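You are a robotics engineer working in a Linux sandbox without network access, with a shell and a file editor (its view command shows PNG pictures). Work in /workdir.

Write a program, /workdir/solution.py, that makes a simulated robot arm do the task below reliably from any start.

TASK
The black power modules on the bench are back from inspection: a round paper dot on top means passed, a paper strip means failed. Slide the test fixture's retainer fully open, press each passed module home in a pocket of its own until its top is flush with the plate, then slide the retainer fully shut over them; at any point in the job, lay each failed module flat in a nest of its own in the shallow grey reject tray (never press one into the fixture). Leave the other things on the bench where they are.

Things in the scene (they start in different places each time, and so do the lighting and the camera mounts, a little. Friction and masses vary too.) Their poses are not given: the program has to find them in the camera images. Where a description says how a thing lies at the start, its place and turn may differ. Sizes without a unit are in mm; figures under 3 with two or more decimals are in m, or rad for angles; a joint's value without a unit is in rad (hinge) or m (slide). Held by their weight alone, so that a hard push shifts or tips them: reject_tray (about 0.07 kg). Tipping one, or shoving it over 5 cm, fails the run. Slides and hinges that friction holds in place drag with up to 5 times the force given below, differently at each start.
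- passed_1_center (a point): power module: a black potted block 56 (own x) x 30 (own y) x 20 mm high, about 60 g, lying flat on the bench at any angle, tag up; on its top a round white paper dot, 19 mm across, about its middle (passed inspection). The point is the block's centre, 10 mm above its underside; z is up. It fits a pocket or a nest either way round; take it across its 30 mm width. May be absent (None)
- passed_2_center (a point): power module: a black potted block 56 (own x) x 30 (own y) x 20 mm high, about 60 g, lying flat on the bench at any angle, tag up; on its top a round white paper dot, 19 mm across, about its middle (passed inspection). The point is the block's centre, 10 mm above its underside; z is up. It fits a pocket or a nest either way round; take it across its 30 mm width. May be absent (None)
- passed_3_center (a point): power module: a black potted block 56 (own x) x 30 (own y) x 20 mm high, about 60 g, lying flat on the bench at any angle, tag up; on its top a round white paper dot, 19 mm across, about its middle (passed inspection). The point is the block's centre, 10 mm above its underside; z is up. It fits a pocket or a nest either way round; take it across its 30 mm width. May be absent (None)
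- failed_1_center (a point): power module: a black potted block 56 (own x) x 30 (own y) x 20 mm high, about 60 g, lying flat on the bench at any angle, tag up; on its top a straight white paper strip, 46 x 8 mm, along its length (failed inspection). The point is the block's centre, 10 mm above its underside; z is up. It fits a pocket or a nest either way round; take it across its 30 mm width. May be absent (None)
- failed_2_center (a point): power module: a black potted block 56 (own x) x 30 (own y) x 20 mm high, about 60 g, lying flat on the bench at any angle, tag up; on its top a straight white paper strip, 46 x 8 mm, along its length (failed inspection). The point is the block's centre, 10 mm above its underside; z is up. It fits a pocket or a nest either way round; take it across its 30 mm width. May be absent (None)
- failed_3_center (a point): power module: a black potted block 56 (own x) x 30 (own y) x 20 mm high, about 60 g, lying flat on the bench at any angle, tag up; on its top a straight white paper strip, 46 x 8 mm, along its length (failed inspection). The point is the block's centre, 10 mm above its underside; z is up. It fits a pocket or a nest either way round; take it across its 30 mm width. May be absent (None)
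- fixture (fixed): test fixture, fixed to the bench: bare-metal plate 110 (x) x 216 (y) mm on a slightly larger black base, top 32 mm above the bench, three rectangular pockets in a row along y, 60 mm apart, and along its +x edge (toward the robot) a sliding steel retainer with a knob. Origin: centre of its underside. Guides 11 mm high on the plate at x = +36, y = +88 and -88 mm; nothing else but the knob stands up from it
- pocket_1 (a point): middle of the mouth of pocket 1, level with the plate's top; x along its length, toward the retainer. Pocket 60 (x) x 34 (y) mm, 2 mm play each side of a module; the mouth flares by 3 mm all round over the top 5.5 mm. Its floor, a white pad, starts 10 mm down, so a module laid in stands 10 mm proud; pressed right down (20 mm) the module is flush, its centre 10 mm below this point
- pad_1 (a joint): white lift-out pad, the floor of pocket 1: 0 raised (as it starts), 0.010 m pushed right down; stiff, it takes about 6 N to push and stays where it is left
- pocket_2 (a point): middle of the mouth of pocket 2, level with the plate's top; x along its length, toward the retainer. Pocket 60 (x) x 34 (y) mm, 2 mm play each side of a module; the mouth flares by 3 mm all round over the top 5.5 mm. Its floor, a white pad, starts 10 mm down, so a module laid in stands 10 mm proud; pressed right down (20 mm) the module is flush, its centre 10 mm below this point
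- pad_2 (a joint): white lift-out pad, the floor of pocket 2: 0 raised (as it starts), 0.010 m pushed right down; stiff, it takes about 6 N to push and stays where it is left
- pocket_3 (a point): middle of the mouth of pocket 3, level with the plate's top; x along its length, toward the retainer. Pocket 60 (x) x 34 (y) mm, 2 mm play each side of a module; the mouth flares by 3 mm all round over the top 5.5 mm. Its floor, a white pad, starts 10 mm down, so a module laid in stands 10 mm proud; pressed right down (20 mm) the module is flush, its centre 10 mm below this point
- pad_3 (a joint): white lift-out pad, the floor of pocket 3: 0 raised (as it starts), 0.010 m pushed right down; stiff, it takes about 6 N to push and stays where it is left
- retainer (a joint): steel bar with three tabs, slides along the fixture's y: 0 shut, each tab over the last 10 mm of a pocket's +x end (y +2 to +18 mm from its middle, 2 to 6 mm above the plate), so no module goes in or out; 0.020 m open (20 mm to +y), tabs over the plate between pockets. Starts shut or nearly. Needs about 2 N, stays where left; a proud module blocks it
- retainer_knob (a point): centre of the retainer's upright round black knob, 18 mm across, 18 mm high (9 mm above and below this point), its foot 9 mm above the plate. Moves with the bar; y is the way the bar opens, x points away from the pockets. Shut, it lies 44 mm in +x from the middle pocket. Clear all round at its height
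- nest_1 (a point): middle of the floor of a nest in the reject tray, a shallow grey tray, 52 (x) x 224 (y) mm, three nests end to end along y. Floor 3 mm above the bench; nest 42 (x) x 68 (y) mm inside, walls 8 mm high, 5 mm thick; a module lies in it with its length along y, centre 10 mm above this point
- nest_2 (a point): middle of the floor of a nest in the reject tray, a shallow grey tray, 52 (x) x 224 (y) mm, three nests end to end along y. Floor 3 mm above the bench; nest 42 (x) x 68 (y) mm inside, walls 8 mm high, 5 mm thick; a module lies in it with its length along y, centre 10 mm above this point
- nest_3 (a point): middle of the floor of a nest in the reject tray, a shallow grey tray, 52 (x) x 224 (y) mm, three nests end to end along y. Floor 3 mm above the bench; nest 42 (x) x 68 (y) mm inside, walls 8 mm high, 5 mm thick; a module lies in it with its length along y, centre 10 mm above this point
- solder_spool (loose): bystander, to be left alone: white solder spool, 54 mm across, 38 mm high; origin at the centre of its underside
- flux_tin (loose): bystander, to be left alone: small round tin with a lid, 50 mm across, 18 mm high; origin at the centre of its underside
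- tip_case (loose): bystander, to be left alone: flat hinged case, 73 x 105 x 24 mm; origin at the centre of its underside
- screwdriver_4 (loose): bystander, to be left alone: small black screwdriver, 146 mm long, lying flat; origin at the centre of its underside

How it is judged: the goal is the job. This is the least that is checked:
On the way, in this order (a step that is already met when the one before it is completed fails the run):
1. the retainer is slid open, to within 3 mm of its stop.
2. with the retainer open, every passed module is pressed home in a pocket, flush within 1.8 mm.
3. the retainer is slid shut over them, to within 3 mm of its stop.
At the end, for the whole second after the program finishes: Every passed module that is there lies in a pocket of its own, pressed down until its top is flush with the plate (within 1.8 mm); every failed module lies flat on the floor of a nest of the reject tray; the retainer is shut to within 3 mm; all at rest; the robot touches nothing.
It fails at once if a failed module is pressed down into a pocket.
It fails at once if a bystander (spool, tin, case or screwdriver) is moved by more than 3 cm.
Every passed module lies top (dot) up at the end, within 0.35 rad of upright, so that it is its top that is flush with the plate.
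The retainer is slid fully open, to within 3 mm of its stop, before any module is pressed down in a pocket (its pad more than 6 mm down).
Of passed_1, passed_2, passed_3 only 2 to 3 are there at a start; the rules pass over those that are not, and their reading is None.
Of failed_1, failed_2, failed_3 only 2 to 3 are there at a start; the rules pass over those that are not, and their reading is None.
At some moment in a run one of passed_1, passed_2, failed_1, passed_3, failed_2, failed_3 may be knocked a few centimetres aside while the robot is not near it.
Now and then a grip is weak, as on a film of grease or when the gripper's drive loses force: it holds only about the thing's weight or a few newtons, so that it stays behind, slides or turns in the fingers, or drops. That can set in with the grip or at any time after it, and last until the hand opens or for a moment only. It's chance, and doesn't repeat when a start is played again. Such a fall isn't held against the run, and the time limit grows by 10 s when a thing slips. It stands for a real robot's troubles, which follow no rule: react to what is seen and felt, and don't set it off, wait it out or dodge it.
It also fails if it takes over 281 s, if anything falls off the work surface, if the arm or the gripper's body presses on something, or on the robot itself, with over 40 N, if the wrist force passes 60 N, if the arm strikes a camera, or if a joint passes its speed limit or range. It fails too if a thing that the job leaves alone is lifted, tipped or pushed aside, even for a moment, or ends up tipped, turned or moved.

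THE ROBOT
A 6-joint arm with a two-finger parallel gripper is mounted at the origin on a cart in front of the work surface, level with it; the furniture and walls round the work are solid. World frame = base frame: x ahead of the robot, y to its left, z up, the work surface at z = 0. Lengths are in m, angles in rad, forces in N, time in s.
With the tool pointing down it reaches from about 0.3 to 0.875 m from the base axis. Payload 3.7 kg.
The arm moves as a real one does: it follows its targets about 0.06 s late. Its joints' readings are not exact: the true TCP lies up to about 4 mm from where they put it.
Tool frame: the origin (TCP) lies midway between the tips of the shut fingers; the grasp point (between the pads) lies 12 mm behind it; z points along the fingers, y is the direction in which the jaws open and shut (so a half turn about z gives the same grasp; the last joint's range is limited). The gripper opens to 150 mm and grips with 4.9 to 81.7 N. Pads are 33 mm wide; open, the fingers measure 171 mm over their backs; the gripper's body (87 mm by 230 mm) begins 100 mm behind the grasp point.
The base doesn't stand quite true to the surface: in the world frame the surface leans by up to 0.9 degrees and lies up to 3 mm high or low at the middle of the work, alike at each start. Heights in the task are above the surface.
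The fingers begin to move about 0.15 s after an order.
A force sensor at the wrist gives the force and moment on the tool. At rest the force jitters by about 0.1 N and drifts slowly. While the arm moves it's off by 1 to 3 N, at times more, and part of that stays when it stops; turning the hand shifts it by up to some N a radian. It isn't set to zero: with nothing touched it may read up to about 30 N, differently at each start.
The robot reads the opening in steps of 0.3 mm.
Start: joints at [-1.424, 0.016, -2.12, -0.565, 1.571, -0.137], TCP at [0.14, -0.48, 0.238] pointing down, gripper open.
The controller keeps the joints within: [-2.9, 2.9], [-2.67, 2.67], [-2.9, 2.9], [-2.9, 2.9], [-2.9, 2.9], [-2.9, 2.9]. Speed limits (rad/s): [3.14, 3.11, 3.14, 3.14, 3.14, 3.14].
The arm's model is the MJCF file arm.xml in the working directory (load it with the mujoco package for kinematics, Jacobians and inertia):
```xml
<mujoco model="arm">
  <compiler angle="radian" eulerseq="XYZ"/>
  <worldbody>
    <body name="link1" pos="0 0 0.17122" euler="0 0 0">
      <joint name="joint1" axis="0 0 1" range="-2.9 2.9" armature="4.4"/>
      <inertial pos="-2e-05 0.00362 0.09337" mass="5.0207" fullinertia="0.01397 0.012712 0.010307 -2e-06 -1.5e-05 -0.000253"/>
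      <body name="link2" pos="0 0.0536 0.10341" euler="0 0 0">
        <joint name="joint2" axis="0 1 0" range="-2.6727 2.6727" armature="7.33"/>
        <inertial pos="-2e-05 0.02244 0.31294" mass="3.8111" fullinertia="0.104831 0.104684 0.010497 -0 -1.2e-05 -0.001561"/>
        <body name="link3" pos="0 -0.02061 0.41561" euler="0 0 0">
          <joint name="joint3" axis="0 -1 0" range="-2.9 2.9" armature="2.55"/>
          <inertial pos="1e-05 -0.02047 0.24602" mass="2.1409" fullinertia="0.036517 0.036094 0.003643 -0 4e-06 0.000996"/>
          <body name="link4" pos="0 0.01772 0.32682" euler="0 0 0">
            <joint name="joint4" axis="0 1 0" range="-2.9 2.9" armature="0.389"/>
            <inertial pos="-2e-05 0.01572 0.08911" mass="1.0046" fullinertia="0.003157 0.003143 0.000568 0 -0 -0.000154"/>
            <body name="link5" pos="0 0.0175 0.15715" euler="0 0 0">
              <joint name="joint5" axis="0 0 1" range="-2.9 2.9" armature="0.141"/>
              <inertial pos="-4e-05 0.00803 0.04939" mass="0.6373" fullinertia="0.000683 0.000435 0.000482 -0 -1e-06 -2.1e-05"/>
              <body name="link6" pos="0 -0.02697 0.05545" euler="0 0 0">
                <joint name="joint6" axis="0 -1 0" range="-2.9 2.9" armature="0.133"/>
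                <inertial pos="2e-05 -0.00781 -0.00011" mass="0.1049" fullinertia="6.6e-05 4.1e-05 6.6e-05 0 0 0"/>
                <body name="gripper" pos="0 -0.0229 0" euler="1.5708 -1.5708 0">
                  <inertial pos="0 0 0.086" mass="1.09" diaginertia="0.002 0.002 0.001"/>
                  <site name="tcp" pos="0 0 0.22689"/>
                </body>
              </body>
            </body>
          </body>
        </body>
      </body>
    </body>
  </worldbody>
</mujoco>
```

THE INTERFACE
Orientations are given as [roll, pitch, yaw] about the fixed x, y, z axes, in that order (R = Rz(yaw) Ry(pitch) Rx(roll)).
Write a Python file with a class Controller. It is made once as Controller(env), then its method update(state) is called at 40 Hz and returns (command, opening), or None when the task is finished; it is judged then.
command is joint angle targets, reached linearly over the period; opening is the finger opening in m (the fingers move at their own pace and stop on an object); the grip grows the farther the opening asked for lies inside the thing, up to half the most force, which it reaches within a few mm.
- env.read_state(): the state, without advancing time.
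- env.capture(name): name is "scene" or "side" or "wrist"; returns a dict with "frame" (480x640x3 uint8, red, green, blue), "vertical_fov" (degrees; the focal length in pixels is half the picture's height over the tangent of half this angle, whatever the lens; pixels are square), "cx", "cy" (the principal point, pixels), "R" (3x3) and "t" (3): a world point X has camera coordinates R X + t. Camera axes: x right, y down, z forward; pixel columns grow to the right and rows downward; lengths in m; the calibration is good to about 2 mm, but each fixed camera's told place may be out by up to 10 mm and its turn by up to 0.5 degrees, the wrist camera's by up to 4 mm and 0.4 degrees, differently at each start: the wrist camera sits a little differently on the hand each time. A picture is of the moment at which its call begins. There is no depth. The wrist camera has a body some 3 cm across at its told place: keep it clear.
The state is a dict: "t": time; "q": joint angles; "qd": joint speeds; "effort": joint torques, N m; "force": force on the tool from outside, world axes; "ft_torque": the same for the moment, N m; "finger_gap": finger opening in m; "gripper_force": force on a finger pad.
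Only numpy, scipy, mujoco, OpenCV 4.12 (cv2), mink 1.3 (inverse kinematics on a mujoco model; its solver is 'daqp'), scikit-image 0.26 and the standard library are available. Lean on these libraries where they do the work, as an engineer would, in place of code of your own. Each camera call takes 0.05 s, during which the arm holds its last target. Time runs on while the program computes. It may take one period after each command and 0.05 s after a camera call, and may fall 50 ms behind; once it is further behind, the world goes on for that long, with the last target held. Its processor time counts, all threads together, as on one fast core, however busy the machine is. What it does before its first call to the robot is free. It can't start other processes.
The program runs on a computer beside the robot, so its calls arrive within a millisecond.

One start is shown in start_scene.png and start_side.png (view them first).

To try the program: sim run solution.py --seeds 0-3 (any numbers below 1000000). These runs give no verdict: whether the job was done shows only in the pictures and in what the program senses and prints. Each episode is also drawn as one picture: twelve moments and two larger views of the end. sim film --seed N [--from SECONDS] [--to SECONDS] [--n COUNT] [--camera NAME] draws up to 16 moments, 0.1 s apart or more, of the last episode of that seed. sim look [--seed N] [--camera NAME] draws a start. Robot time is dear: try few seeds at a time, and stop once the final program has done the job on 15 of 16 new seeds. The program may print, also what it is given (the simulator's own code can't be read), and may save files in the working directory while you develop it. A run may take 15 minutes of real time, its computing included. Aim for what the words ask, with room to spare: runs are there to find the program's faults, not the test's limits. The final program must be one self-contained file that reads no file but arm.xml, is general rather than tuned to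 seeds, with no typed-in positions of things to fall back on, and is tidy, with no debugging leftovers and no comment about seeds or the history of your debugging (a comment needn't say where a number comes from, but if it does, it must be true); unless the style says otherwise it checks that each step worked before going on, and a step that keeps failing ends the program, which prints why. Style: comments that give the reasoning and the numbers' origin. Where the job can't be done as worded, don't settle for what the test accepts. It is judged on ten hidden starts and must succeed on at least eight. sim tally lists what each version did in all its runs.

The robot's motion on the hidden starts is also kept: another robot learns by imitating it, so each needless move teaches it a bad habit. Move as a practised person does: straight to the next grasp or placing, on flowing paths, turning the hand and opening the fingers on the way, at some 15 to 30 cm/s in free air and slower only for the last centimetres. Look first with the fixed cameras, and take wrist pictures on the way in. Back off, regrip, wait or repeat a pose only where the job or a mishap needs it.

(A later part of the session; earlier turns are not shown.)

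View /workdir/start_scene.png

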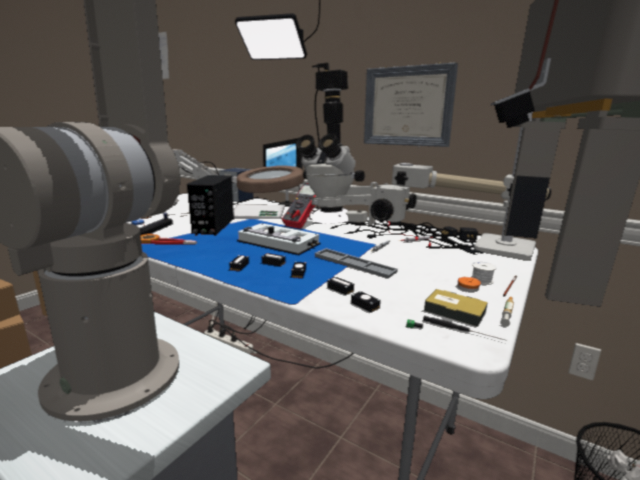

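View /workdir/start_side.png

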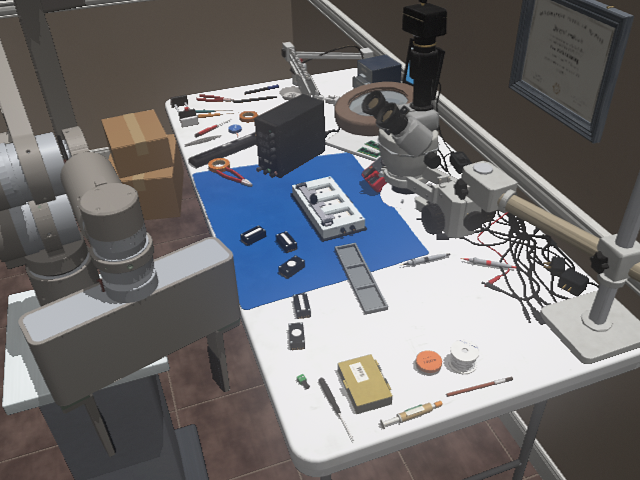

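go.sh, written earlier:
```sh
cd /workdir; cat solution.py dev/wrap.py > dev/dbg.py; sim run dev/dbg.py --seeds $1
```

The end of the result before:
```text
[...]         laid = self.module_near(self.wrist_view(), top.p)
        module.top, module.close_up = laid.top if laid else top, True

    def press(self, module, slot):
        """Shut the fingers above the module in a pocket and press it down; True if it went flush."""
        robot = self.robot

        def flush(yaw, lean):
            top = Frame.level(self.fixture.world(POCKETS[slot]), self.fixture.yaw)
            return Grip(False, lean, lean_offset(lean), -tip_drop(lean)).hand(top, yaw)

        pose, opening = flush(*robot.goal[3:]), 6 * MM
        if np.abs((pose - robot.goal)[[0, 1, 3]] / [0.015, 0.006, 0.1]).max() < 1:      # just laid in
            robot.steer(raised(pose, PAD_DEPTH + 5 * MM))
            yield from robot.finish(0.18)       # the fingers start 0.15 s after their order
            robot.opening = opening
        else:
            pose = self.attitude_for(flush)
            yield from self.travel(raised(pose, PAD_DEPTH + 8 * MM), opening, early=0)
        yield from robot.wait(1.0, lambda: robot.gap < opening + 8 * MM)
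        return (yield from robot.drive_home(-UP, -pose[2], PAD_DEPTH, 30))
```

```bash
cd /workdir && sed -n 1,520p solution.py
```

```bash
cd /workdir && sed -n 520,960p solution.py
```

```bash
cd /workdir && sed -n 960,1400p solution.py; cat dev/go.sh dev/wrap.py
```

```text
"""Sort inspected power modules: passed ones into the test fixture, failed ones into the tray.

The side camera gives the layout to a centimetre or two.  The wrist camera, calibrated against
the finger pads, gives each grasp and placing to about a millimetre on the way in.  The wrist
force sensor ends every move that finishes in contact and tells whether it ended where it should.
Lengths are in m, angles in rad, forces in N.
"""
import itertools
from dataclasses import dataclass

import cv2
import mujoco
import numpy as np
from scipy.optimize import least_squares, linear_sum_assignment
from scipy.spatial.transform import Rotation

cv2.setNumThreads(1)    # all threads count as processor time, so more of them gain nothing

MM = 1e-3
DT = 1 / 40
UP = np.array([0.0, 0.0, 1.0])

# ---- Sizes given in the task ----
MODULE = np.array([56, 30, 20]) * MM
PLATE = np.array([110, 216, 32]) * MM
POCKETS = np.array([[-8, y, 32] for y in (-60, 0, 60)]) * MM    # mouths, in the fixture's frame
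PAD_DEPTH = 10 * MM                                             # a raised pad, below the plate
KNOB_TOP = np.array([36, 0, 59]) * MM                           # retainer shut
KNOB_RADIUS = 9 * MM
RETAINER_TRAVEL = 20 * MM
TRAY = np.array([52, 224, 11]) * MM
NESTS = np.array([[0, y, 3] for y in (-73, 0, 73)]) * MM        # floors, in the tray's frame
NEST_WALL = 8 * MM
PAD_HALF = 16.5 * MM                                            # half a finger pad's width
FINGER = 10.5 * MM                                              # a fingertip's thickness

# ---- Markings, measured in wrist pictures ----
# The four bright screws in a module's top, from the middle of that top.
SCREWS = np.array([[x, y, 0] for x in (-24.5, 24.5) for y in (-11.5, 11.5)]) * MM
# Round marks on the fixture: x, y, z, diameter, and -1 if dark or +1 if bright.  They are the
# pads' centre dots, the sockets of the plate's two screws and the four screws of the guides.
FIXTURE_MARKS = np.array([[-8, y, 22, 8, -1] for y in (-60, 0, 60)]
                         + [[-48.3, y, 33, 4, -1] for y in (-100, 100)]
                         + [[x, y, 43, 4, 1] for x in (26.4, 46) for y in (-88, 88)]
                         ) * [MM, MM, MM, MM, 1]
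RIM_SEEN = 9.5 * MM         # the height at which the tray's outline fits the pictures best
PAD_LENGTH = 68.8 * MM      # the dark face of a finger pad, back from the fingertip
PAD_SETBACK = 0.8 * MM      # that face is seen this far outside the gap the gripper reports

# Where things are searched for: the part of the bench within the arm's reach.
WORK_MIDDLE, WORK_HALF = np.array([0.52, 0.0]), np.array([0.21, 0.40])


class JobFailed(Exception):
    """A step kept failing; the message says why."""


# ======================================== Geometry ========================================

@dataclass
class Frame:
    """A rigid pose: origin p and axes R."""
    p: np.ndarray
    R: np.ndarray

    @staticmethod
    def level(p, yaw):
        return Frame(np.array(p, float), Rotation.from_rotvec(yaw * UP).as_matrix())

    @property
    def yaw(self):
        return np.arctan2(self.R[1, 0], self.R[0, 0])

    @property
    def tilt(self):
        return np.arccos(min(self.R[2, 2], 1.0))

    def world(self, points):
        return points @ self.R.T + self.p

    def local(self, points):
        return (points - self.p) @ self.R


@dataclass
class Box:
    """An obstacle: the frame at its centre and its size."""
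    frame: Frame
    size: np.ndarray

    @staticmethod
    def standing(frame, size, at=(0, 0, 0)):
        """A box with the middle of its underside `at` a point given in `frame`."""
        return Box(Frame(frame.world(at + size[2] / 2 * UP), frame.R), np.array(size))

    @property
    def corners(self):
        return self.frame.world(grid(*[(-0.5, 0.5)] * 3) * self.size)


@dataclass(eq=False)
class Module:
    """A module as last seen; `top` lies in the middle of its top, with x along its length."""
    passed: bool
    top: Frame
    close_up: bool      # measured by the wrist camera rather than the side camera
    doubt: float = 0.09     # how far from here it may turn up, were it knocked
    handled: bool = False   # it has been in the fingers, so it is certain to exist

    @property
    def box(self):
        return Box.standing(self.top, MODULE, -MODULE[2] * UP)


def half_turns(angle):
    """The angle folded into +-90 degrees: modules and grasps look alike after half a turn."""
    return (angle + np.pi / 2) % np.pi - np.pi / 2


def grid(*axes):
    return np.stack(np.meshgrid(*axes, indexing="ij"), -1).reshape(-1, len(axes))


def rectangle(length, width, middle=(0, 0)):
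    return np.array([[1, 1], [-1, 1], [-1, -1], [1, -1]]) * [length / 2, width / 2] + middle


# Rectangles on top of a thing, each with the height of the wall below it whose foot shows as an
# edge too: positive for a wall facing outward, negative for one facing inward.
FIXTURE_OUTLINE = [(rectangle(*PLATE[:2]), 0)] + [(rectangle(66 * MM, 40 * MM, p[:2]), 0) for p in POCKETS]
TRAY_OUTLINE = [(rectangle(*TRAY[:2]), RIM_SEEN)] + [(rectangle(42 * MM, 68 * MM, p[:2]), p[2] - RIM_SEEN)
                                                    for p in NESTS]


# ========================================= Vision =========================================

class View:
    """One picture with its calibration; `shift` corrects the camera's told place."""

    def __init__(self, shot, shift=np.zeros(3)):
        self.rgb = shot["frame"]
        self.focal = self.rgb.shape[0] / 2 / np.tan(np.radians(shot["vertical_fov"]) / 2)
        self.K = np.array([[self.focal, 0, shot["cx"]], [0, self.focal, shot["cy"]], [0, 0, 1]])
        self.R = shot["R"]
        self.M = self.K @ self.R
        self.M_inverse = np.linalg.inv(self.M)
        self.eye = shift - shot["R"].T @ shot["t"]
        red, green, blue = cv2.split(self.rgb)
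        # White paper and metal are bright in their weakest colour, which the blue mat is not;
        # only black things are dark in their strongest.
        self.white = cv2.min(cv2.min(red, green), blue)
        self.bright = cv2.max(cv2.max(red, green), blue)
        # On a log scale a contrast is the same in the hand's shadow as in the light.
        self.log = cv2.LUT(self.white, np.log(np.arange(256, dtype=np.float32) + 16))

    def project(self, points):
        p = (points - self.eye) @ self.M.T
        return p[..., :2] / p[..., 2:]

    def on_plane(self, pixels, z):
        rays = pixels @ self.M_inverse[:, :2].T + self.M_inverse[:, 2]
        return self.eye + rays * ((z - self.eye[2]) / rays[..., 2])[..., None]

    def scale(self, point):
        """Pixels per metre at a point."""
        return self.focal / ((point - self.eye) @ self.M[2])

    def from_above(self, image, corner, step, size):
        """The level plane through `corner`, resampled with columns along x and rows along y."""
        H = self.M @ np.column_stack([[step, 0, 0], [0, step, 0], corner - self.eye])
        return cv2.warpPerspective(image, H, tuple(size), borderMode=cv2.BORDER_REPLICATE,
                                   flags=cv2.INTER_LINEAR | cv2.WARP_INVERSE_MAP)


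def sample(image, pixels):
    """The image interpolated at an array of pixel positions."""
    flat = pixels.reshape(len(pixels), -1, 2).astype(np.float32)
    values = cv2.remap(image, flat, None, cv2.INTER_LINEAR, borderMode=cv2.BORDER_REPLICATE)
    return values.reshape(pixels.shape[:-1]).astype(np.float32)


def spots(image, diameter):
    """How far each pixel stands out as part of a bright spot of about this diameter."""
    size = int(1.5 * diameter + 1) | 1
    disc = cv2.getStructuringElement(cv2.MORPH_ELLIPSE, (size, size))
    smooth = cv2.GaussianBlur(image, (0, 0), diameter / 8)
    return cv2.GaussianBlur(cv2.morphologyEx(smooth, cv2.MORPH_TOPHAT, disc), (0, 0), diameter / 5)


def crop(image, pixel, reach):
    """A square about a pixel, and the place of its first pixel in the image."""
    origin = np.round(pixel).astype(int) - reach
    size = 2 * reach + 1
    return cv2.getRectSubPix(image, (size, size), tuple(map(float, origin + reach))), origin


def vertex(before, at, after):
    """Offset of the top of the parabola through three neighbouring values."""
    return (before - after) / (2 * (before - 2 * at + after) - 1e-9)


def peak(response, pixel, reach, least):
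    """Sub-pixel place of the strong peak (at least `least`) nearest a pixel within `reach`, or None."""
    patch, origin = crop(response, pixel, reach + 1)
    tops = (patch >= cv2.dilate(patch, np.ones((5, 5)))) & (patch >= max(least, patch.max() / 2))
    places = np.argwhere(tops[1:-1, 1:-1]) + 1
    if not len(places):
        return None
    v, u = places[np.square(places - reach - 1).sum(1).argmin()]
    return origin + [u + vertex(*patch[v, u - 1:u + 2]), v + vertex(*patch[v - 1:v + 2, u])]


def fit_pose(view, points, pixels, guess, spread):
    """The pose near `guess` that projects `points` onto `pixels`, and each point's miss in pixels.

    `spread` is how far the guess may be off in x, y, z and in turns about them.  It steadies
    what a few small marks tell poorly, which is height and tilt.
    """
    def pose(x):
        return Frame(guess.p + x[:3], Rotation.from_rotvec(x[3:]).as_matrix() @ guess.R)

    def misses(x):
        return view.project(pose(x).world(points)) - pixels

    spread = np.array(spread)
    x = spread * least_squares(lambda u: np.r_[misses(u * spread).ravel() / 0.3, u],
                               np.zeros(6), method="lm", ftol=1e-4).x
    return pose(x), np.linalg.norm(misses(x), axis=1)


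def calibrate_wrist(view, tool, gap):
    """The wrist camera's true place less its told one, in the tool frame.

    The open pads are dark rectangles at known places, so the camera is shifted until their edges
    fit the picture.  This also takes up the error in its turn for things near the fingertips.
    """
    corners = np.array([[[x, side * (gap / 2 + PAD_SETBACK), z]
                         for x, z in rectangle(2 * PAD_HALF, PAD_LENGTH, (0, -PAD_LENGTH / 2))]
                        for side in (-1, 1)])
    along = np.linspace(0.15, 0.85, 12)[:, None, None, None]
    points = corners + along * (np.roll(corners, -1, axis=1) - corners)
    pixels = view.project(tool.world(points))
    normals = (pixels[-1] - pixels[0])[..., ::-1] * [1, -1]
    outward = np.sum(normals * (pixels[0] - pixels.mean((0, 2))[:, None]), -1, keepdims=True)
    normals *= np.sign(outward) / np.linalg.norm(normals, axis=-1, keepdims=True)
    image = cv2.GaussianBlur(np.log(view.rgb[..., 0] + np.float32(10)), (0, 0), 1.0)
    shift = np.zeros(3)
    for step, count in ((1.2 * MM, 5), (0.5 * MM, 3), (0.15 * MM, 3)):
        shifts = shift + grid(*[step * np.arange(-count, count + 1)] * 3)
        pixels = view.project(tool.world(points - shifts[:, None, None, None]))
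        contrast = sample(image, pixels + normals) - sample(image, pixels - normals)
        shift = shifts[np.tanh(contrast / 0.6).mean((1, 2, 3)).argmax()]
    return shift


def match_outline(view, outline, height, middle, reach, yaws, step, hidden=()):
    """Find a thing within `reach` of `middle` by the rectangles on its top, `height` above that.

    Edges are matched by direction only, since the same thing may lie on the dark mat or on the
    white bench.  Edges where the `hidden` boxes show are ignored.  Returns the thing's pose and
    a score from 0 to 1.
    """
    points, signs = [], []
    eye = Frame.level(middle + height * UP, np.mean(yaws)).local(view.eye)
    for box, wall in outline:
        for i in range(4):
            count = int(np.linalg.norm(box[i] - box[i - 1]) / (6 * MM))
            side = np.linspace(box[i], box[i - 1], count + 2)[1:-1]
            outward = side.mean(0) - box.mean(0)
            foot = (eye[:2] - side) * abs(wall) / (eye[2] + abs(wall))      # as seen in the top's plane
            shows = np.sign(wall) * foot @ outward > 1.5 * step * np.linalg.norm(outward)
            points.extend([*side, *(side + foot)[shows]])
            signs.extend([(-1) ** i] * (count + shows.sum()))       # +1 for sides that face along x
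    signs = np.float32(signs) / len(signs)
    turned = np.array(points) @ Rotation.from_rotvec(np.outer(yaws, UP)).as_matrix()[:, :2, :2].mT
    cells = np.round(turned / step).astype(int)
    half = np.abs(cells).max((0, 1))
    reach = np.ceil(np.broadcast_to(reach, 2) / step).astype(int)
    corner = middle + np.r_[-(half + reach) * step, height]
    image = view.from_above(view.log, corner, step, 2 * (half + reach) + 1)
    gx, gy = (cv2.Sobel(image, cv2.CV_32F, *order, scale=1 / 8) for order in ((1, 0), (0, 1)))
    weight = 1 / (gx * gx + gy * gy + np.float32(0.08 ** 2))      # clear edges all count alike
    for box in hidden:
        cover = (view.on_plane(view.project(box.corners), corner[2]) - corner)[:, :2] / step
        cv2.fillConvexPoly(weight, cv2.convexHull(cover.astype(np.int32)), 0)
    # Cosine and sine of twice the edge's angle, smoothed to forgive a millimetre of misfit.
    cos, sin = (cv2.GaussianBlur(part * weight, (0, 0), MM / step) for part in (gx * gx - gy * gy, 2 * gx * gy))
    best = (-np.inf, None)
    for yaw, places in zip(yaws, cells + half):
        agreement = cos * np.float32(np.cos(2 * yaw)) + sin * np.float32(np.sin(2 * yaw))
        scores = np.zeros(2 * reach[::-1] + 1, np.float32)
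        for (u, v), sign in zip(places.tolist(), signs):
            scores += sign * agreement[v:v + scores.shape[0], u:u + scores.shape[1]]
        _, score, _, place = cv2.minMaxLoc(scores)
        if score > best[0]:
            best = (score, Frame.level(middle + np.r_[(place - reach) * step, 0], yaw))
    return best[1], best[0]


def fit_fixture(view, guess, spread, height_spread):
    """The fixture's pose from its round marks near where `guess` puts them, or None."""
    points, pixels = [], []
    for *point, diameter, sign in FIXTURE_MARKS:
        place = guess.world(np.array(point))
        pixel, scale = view.project(place), view.scale(place)
        if np.any(pixel < 8) or np.any(pixel > np.array(view.log.shape[::-1]) - 8):
            continue
        patch, origin = crop(view.log, pixel, 24)
        found = peak(spots(np.float32(sign) * patch, diameter * scale), pixel - origin,
                     int(4.5 * MM * scale), 0.25)
        if found is not None:
            points.append(point)
            pixels.append(found + origin)
    points, pixels = np.array(points), np.array(pixels)
    while len(points) >= (4 if height_spread > MM else 3):
        pose, miss = fit_pose(view, points, pixels, guess, [spread, spread, height_spread, 0.006, 0.006, 0.02])
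        if miss.max() < 0.8:
            return pose
        points, pixels = (np.delete(a, miss.argmax(), 0) for a in (points, pixels))
    return None


def find_tags(view, z):
    """Light patches on black of a tag's size, taken to lie at height z.

    Returns (centre, whether round, direction of the length) for each.  Several thresholds are
    tried because a tag may lie in shadow or under glare.
    """
    work = view.project(np.c_[WORK_MIDDLE + rectangle(*2 * WORK_HALF), np.full(4, z)])
    (u0, v0), (u1, v1) = np.clip([work.min(0), work.max(0)], 0, view.white.shape[::-1]).astype(int)
    if u1 - u0 < 8 or v1 - v0 < 8:
        return []
    image = cv2.GaussianBlur(view.white[v0:v1, u0:u1], (3, 3), 0.6)
    tags = []
    for level in (150, 110, 80, 55, 36, 190):
        outlines, tree = cv2.findContours(cv2.threshold(image, level, 1, cv2.THRESH_BINARY)[1],
                                          cv2.RETR_CCOMP, cv2.CHAIN_APPROX_NONE, offset=(u0, v0))
        for i, pixels in enumerate(outlines):
            if not 14 < len(pixels) < 300 or tree[0, i, 3] >= 0:
                continue
            points = view.on_plane(pixels[:, 0], z)
            if np.any(np.abs(points[0, :2] - WORK_MIDDLE) > WORK_HALF):
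                continue
            m = cv2.moments((points[:, :2] / MM).astype(np.float32))
            if not 80 < m["m00"] < 650:
                continue
            centre = np.array([m["m10"] / m["m00"] * MM, m["m01"] / m["m00"] * MM, z])
            variances, axes = np.linalg.eigh([[m["mu20"], m["mu11"]], [m["mu11"], m["mu02"]]])
            width, length = 4 * np.sqrt(np.abs(variances) / m["m00"])   # of the like ellipse, mm
            solid = m["m00"] > 0.8 * np.pi / 4 * width * length
            dot = 11 < width and length < min(28, 1.7 * width)
            strip = width < 15 and 36 < length < 68
            if solid and (dot or strip) and all(np.linalg.norm(centre - t[0]) > 15 * MM for t in tags):
                tags.append((centre, dot, np.arctan2(axes[1, 1], axes[0, 1])))
    return tags


def module_from_afar(view, centre, dot, direction):
    """The module under a tag, turned so that its silhouette fits the black around it, or None."""
    step, half = 2 * MM, 36
    corner = centre - [half * step, half * step, 0]
    patch = view.from_above(view.bright, corner, step, (2 * half + 1,) * 2).astype(np.float32)
    white = view.from_above(view.white, corner, step, (2 * half + 1,) * 2).astype(np.float32)
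    black = np.percentile(patch[half - 8:half + 9, half - 8:half + 9], 20)
    if white[half, half] < black + 25:
        return None
    dark = np.clip((black + 50 - patch) / 25, 0, 1)
    box = grid(*[(-s / 2, s / 2) for s in MODULE[:2]], (-MODULE[2], 0))
    best = (0.5, None)
    for yaw in np.arange(0, np.pi, 0.1) if dot else [direction]:
        top = Frame.level(centre, yaw)
        seen = (view.on_plane(view.project(top.world(box)), centre[2]) - corner)[:, :2] / step
        inside = np.zeros(patch.shape, np.uint8)
        cv2.fillConvexPoly(inside, cv2.convexHull(np.round(seen * 16).astype(np.int32)), 1, shift=4)
        around = cv2.dilate(inside, np.ones((5, 5), np.uint8)) - inside
        score = cv2.mean(dark, inside)[0] - cv2.mean(dark, around)[0] + 0.15   # the tag's share
        if score > best[0]:
            best = (score, Module(dot, top, False))
    return best[1]


# Pairs of points on a top, one on the paper and one just off it, for a dot and for a strip.
RAYS = np.array([[np.cos(a), np.sin(a), 0] for a in np.arange(12) * np.pi / 6])
ALONG = grid((-19, -16, -13, -6, 6, 13, 16, 19), (-7.5, 7.5), [0]) * MM
DOT_PROBES = np.array([7 * MM * RAYS, 12.5 * MM * RAYS])
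STRIP_PROBES = np.array([ALONG * [1, 0, 0], ALONG])
ALWAYS_BLACK = grid((-20, -16, -12, 12, 16, 20), (-12, -8, 8, 12), [0]) * MM


def read_tag(view, top):
    """True for a dot on this top, False for a strip, None if it shows neither.

    The tag is told by near neighbours, since shaded paper can be as dark as the lit black body.
    """
    def shades(points):
        return sample(view.log, view.project(top.world(points)))

    brightest = max(shades(SCREWS).max(), shades(DOT_PROBES[0]).max())
    if np.mean(shades(ALWAYS_BLACK) < brightest - 0.5) < 0.85:
        return None
    dot, strip = (np.mean(paper > body + 0.3) for paper, body in map(shades, (DOT_PROBES, STRIP_PROBES)))
    return bool(dot > strip) if max(dot, strip) > 0.55 and abs(dot - strip) > 0.25 else None


def find_screws(view, z):
    """Sets of four, or failing that three, round bright spots placed like a module's screws.

    Yields (their places on the top, their pixels), likeliest first.  The spacing is judged as at
    height z, and loosely, because a dropped module may lie higher or aslant.
    """
    scale = view.scale(view.on_plane(np.array(view.log.shape[::-1]) / 2, z))
    response = spots(view.log, 4 * MM * scale)
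    tops = (response >= cv2.dilate(response, np.ones((5, 5)))) & (response > 0.18)
    v, u = np.argwhere(tops[1:-1, 1:-1]).T + 1
    pixels = np.c_[u + vertex(response[v, u - 1], response[v, u], response[v, u + 1]),
                   v + vertex(response[v - 1, u], response[v, u], response[v + 1, u])]
    if not len(pixels):
        return
    # A screw is bright across its head and has black nearly all round it.
    points = view.on_plane(pixels, z)
    head, ring = (np.sort(sample(view.log, view.project(points[:, None] + radius * RAYS)), 1)
                  for radius in (0.9 * MM, 2.9 * MM))
    strength = head[:, 5] - ring[:, 9]
    order = np.argsort(-strength)[:min(100, np.sum(strength > 0.33))]
    pixels, points, strength = pixels[order], points[order], np.minimum(strength[order], 1)
    distances = np.linalg.norm(points - points[:, None], axis=-1)
    corner, across = np.nonzero((distances > 14 * MM) & (distances < 31 * MM))
    pair, along = np.nonzero((distances[corner] > 32 * MM) & (distances[corner] < 64 * MM))
    if not len(pair):
        return
    corner, across = corner[pair], across[pair]
    a, b = points[along] - points[corner], points[across] - points[corner]
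    length, width = distances[corner, along], distances[corner, across]
    skew = np.abs(np.sum(a * b, 1)) / (length * width)
    # The middle must be lighter than the black along the long sides.
    steps = np.array([[0.5, 0.5], [0.22, 0], [0.78, 0], [0.22, 1], [0.78, 1]])
    values = sample(view.log, view.project(points[corner, None] + steps @ np.stack([a, b], 1)))
    contrast = np.sort(values[:, :1] - values[:, 1:], 1)
    gaps = np.linalg.norm((points[corner] + a + b)[:, None] - points, axis=-1)
    whole = gaps.min(1) < 4 * MM
    misfit = skew + np.abs(length / (49 * MM) - 1) + np.abs(width / (23 * MM) - 1)
    likely = np.nonzero((contrast[:, 2] > 0.5) & (contrast[:, 0] > -0.1)
                        & np.where(whole, skew < 0.55, misfit < 0.3))[0]
    tried = []
    for k in likely[np.argsort((misfit - whole - np.minimum(strength[along], strength[across]))[likely])]:
        spot_numbers = [corner[k], across[k], along[k], gaps[k].argmin()][:3 + whole[k]]
        if not any(set(spot_numbers) <= other for other in tried):
            tried.append(set(spot_numbers))
            handed = np.sign(a[k, 0] * b[k, 1] - a[k, 1] * b[k, 0])
            yield SCREWS[:len(spot_numbers)] * [1, handed, 1], pixels[spot_numbers]


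def module_close_up(view, screws, pixels, z, height_spread):
    """The module whose screws show at these pixels, or None if they are not a module's.

    The plainest pose that fits is taken: level with its top at about height z, level at another
    height, or aslant.  The last two need all four screws.
    """
    points = view.on_plane(pixels, z)
    along = points[2] - points[0]
    level = Frame.level((points[1] + points[2]) / 2, np.arctan2(along[1], along[0]))
    top, miss = fit_pose(view, screws, pixels, level, (0.02, 0.02, height_spread, 0.01, 0.01, 0.2))
    fits = miss.max() < 0.7 and abs(top.p[2] - z) < 2.5 * height_spread
    if not fits and len(screws) == 4:
        top, miss = fit_pose(view, screws, pixels, level, (0.05, 0.05, 0.05, 0.01, 0.01, 0.2))
        if miss.max() > 0.6:
            _, turns, places, _ = cv2.solvePnPGeneric(screws, pixels, view.K, None, flags=cv2.SOLVEPNP_IPPE)
            # A small flat pattern has two poses that look much alike; the more level is likelier.
            guesses = [Frame(view.eye + place.ravel() @ view.R, view.R.T @ cv2.Rodrigues(turn)[0])
                       for turn, place in zip(turns, places) if np.isfinite(turn).all()]
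            top, miss = min((fit_pose(view, screws, pixels, guess, [0.02] * 3 + [0.2] * 3) for guess in guesses),
                            key=lambda fit: fit[1].max() + 0.4 * fit[0].tilt, default=(top, miss))
        fits = miss.max() < 0.7 and top.tilt < 1.0 and -0.03 < top.p[2] - z < 0.06
    dot = read_tag(view, top) if fits else None
    return None if dot is None else Module(dot, top, True)


def find_tip_case(view):
    """The yellow tip case, the one tall bystander that may lie beside a module, as a list of boxes."""
    step, height = 3 * MM, 24 * MM
    corner = np.r_[WORK_MIDDLE - WORK_HALF - 0.1, height]
    image = view.from_above(view.rgb, corner, step, (2 * (WORK_HALF + 0.1) / step).astype(int))
    yellow = cv2.inRange(cv2.cvtColor(image, cv2.COLOR_RGB2HSV), (18, 60, 60), (35, 255, 255))
    outlines, _ = cv2.findContours(yellow, cv2.RETR_EXTERNAL, cv2.CHAIN_APPROX_SIMPLE)
    lids = [cv2.minAreaRect(o) for o in outlines if cv2.contourArea(o) * step ** 2 > 0.05 ** 2]
    return [Box.standing(Frame.level(np.r_[corner[:2] + step * np.array(middle), 0], np.radians(angle)),
                         np.r_[step * np.array(size) + 12 * MM, height + 2 * MM])
            for middle, size, angle in lids]


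# =================================== The hand and its room ===================================
# A hand pose is (x, y, z, yaw, lean) of the TCP.  Yaw is the bearing of the camera's side of the
# hand; lean tips the hand about the jaws' axis, its top away from that side.

def hand_axes(yaw, lean):
    cy, sy, cl, sl = np.cos(yaw), np.sin(yaw), np.cos(lean), np.sin(lean)
    rows = [[cy * cl, sy, cy * sl], [sy * cl, -cy, sy * sl], [sl, 0 * sl, -cl]]
    return np.moveaxis(np.array(rows), (0, 1), (-2, -1))


def tip_drop(lean):
    """How far below the TCP the lower corner of a leaning fingertip hangs."""
    return PAD_HALF * abs(np.sin(lean))


def lean_offset(lean):
    """The TCP's offset that brings a leaning pad's lower part, which does the work, near the middle."""
    return 20 * MM * np.sin(lean)


def finger_points(gap):
    return grid(np.linspace(-PAD_HALF, PAD_HALF, 5),
                [side * (gap / 2 + t) for side in (-1, 1) for t in (0, FINGER)], (0, -0.012, -0.025))


# What can meet tall things, in the tool frame: the gripper's body, the wrist, and the camera.
UPPER_HAND = np.vstack([
    grid((-0.0435, 0, 0.0435), np.linspace(-0.115, 0.115, 9), (-0.112, -0.155, -0.2)),
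    grid((-0.04, 0, 0.04), (-0.04, 0.04), (-0.235, -0.275, -0.315)),
    grid((-0.015, 0.015), (-0.015, 0.015), (-0.015, 0.015)) + [0.082, 0.009, -0.207]])
```

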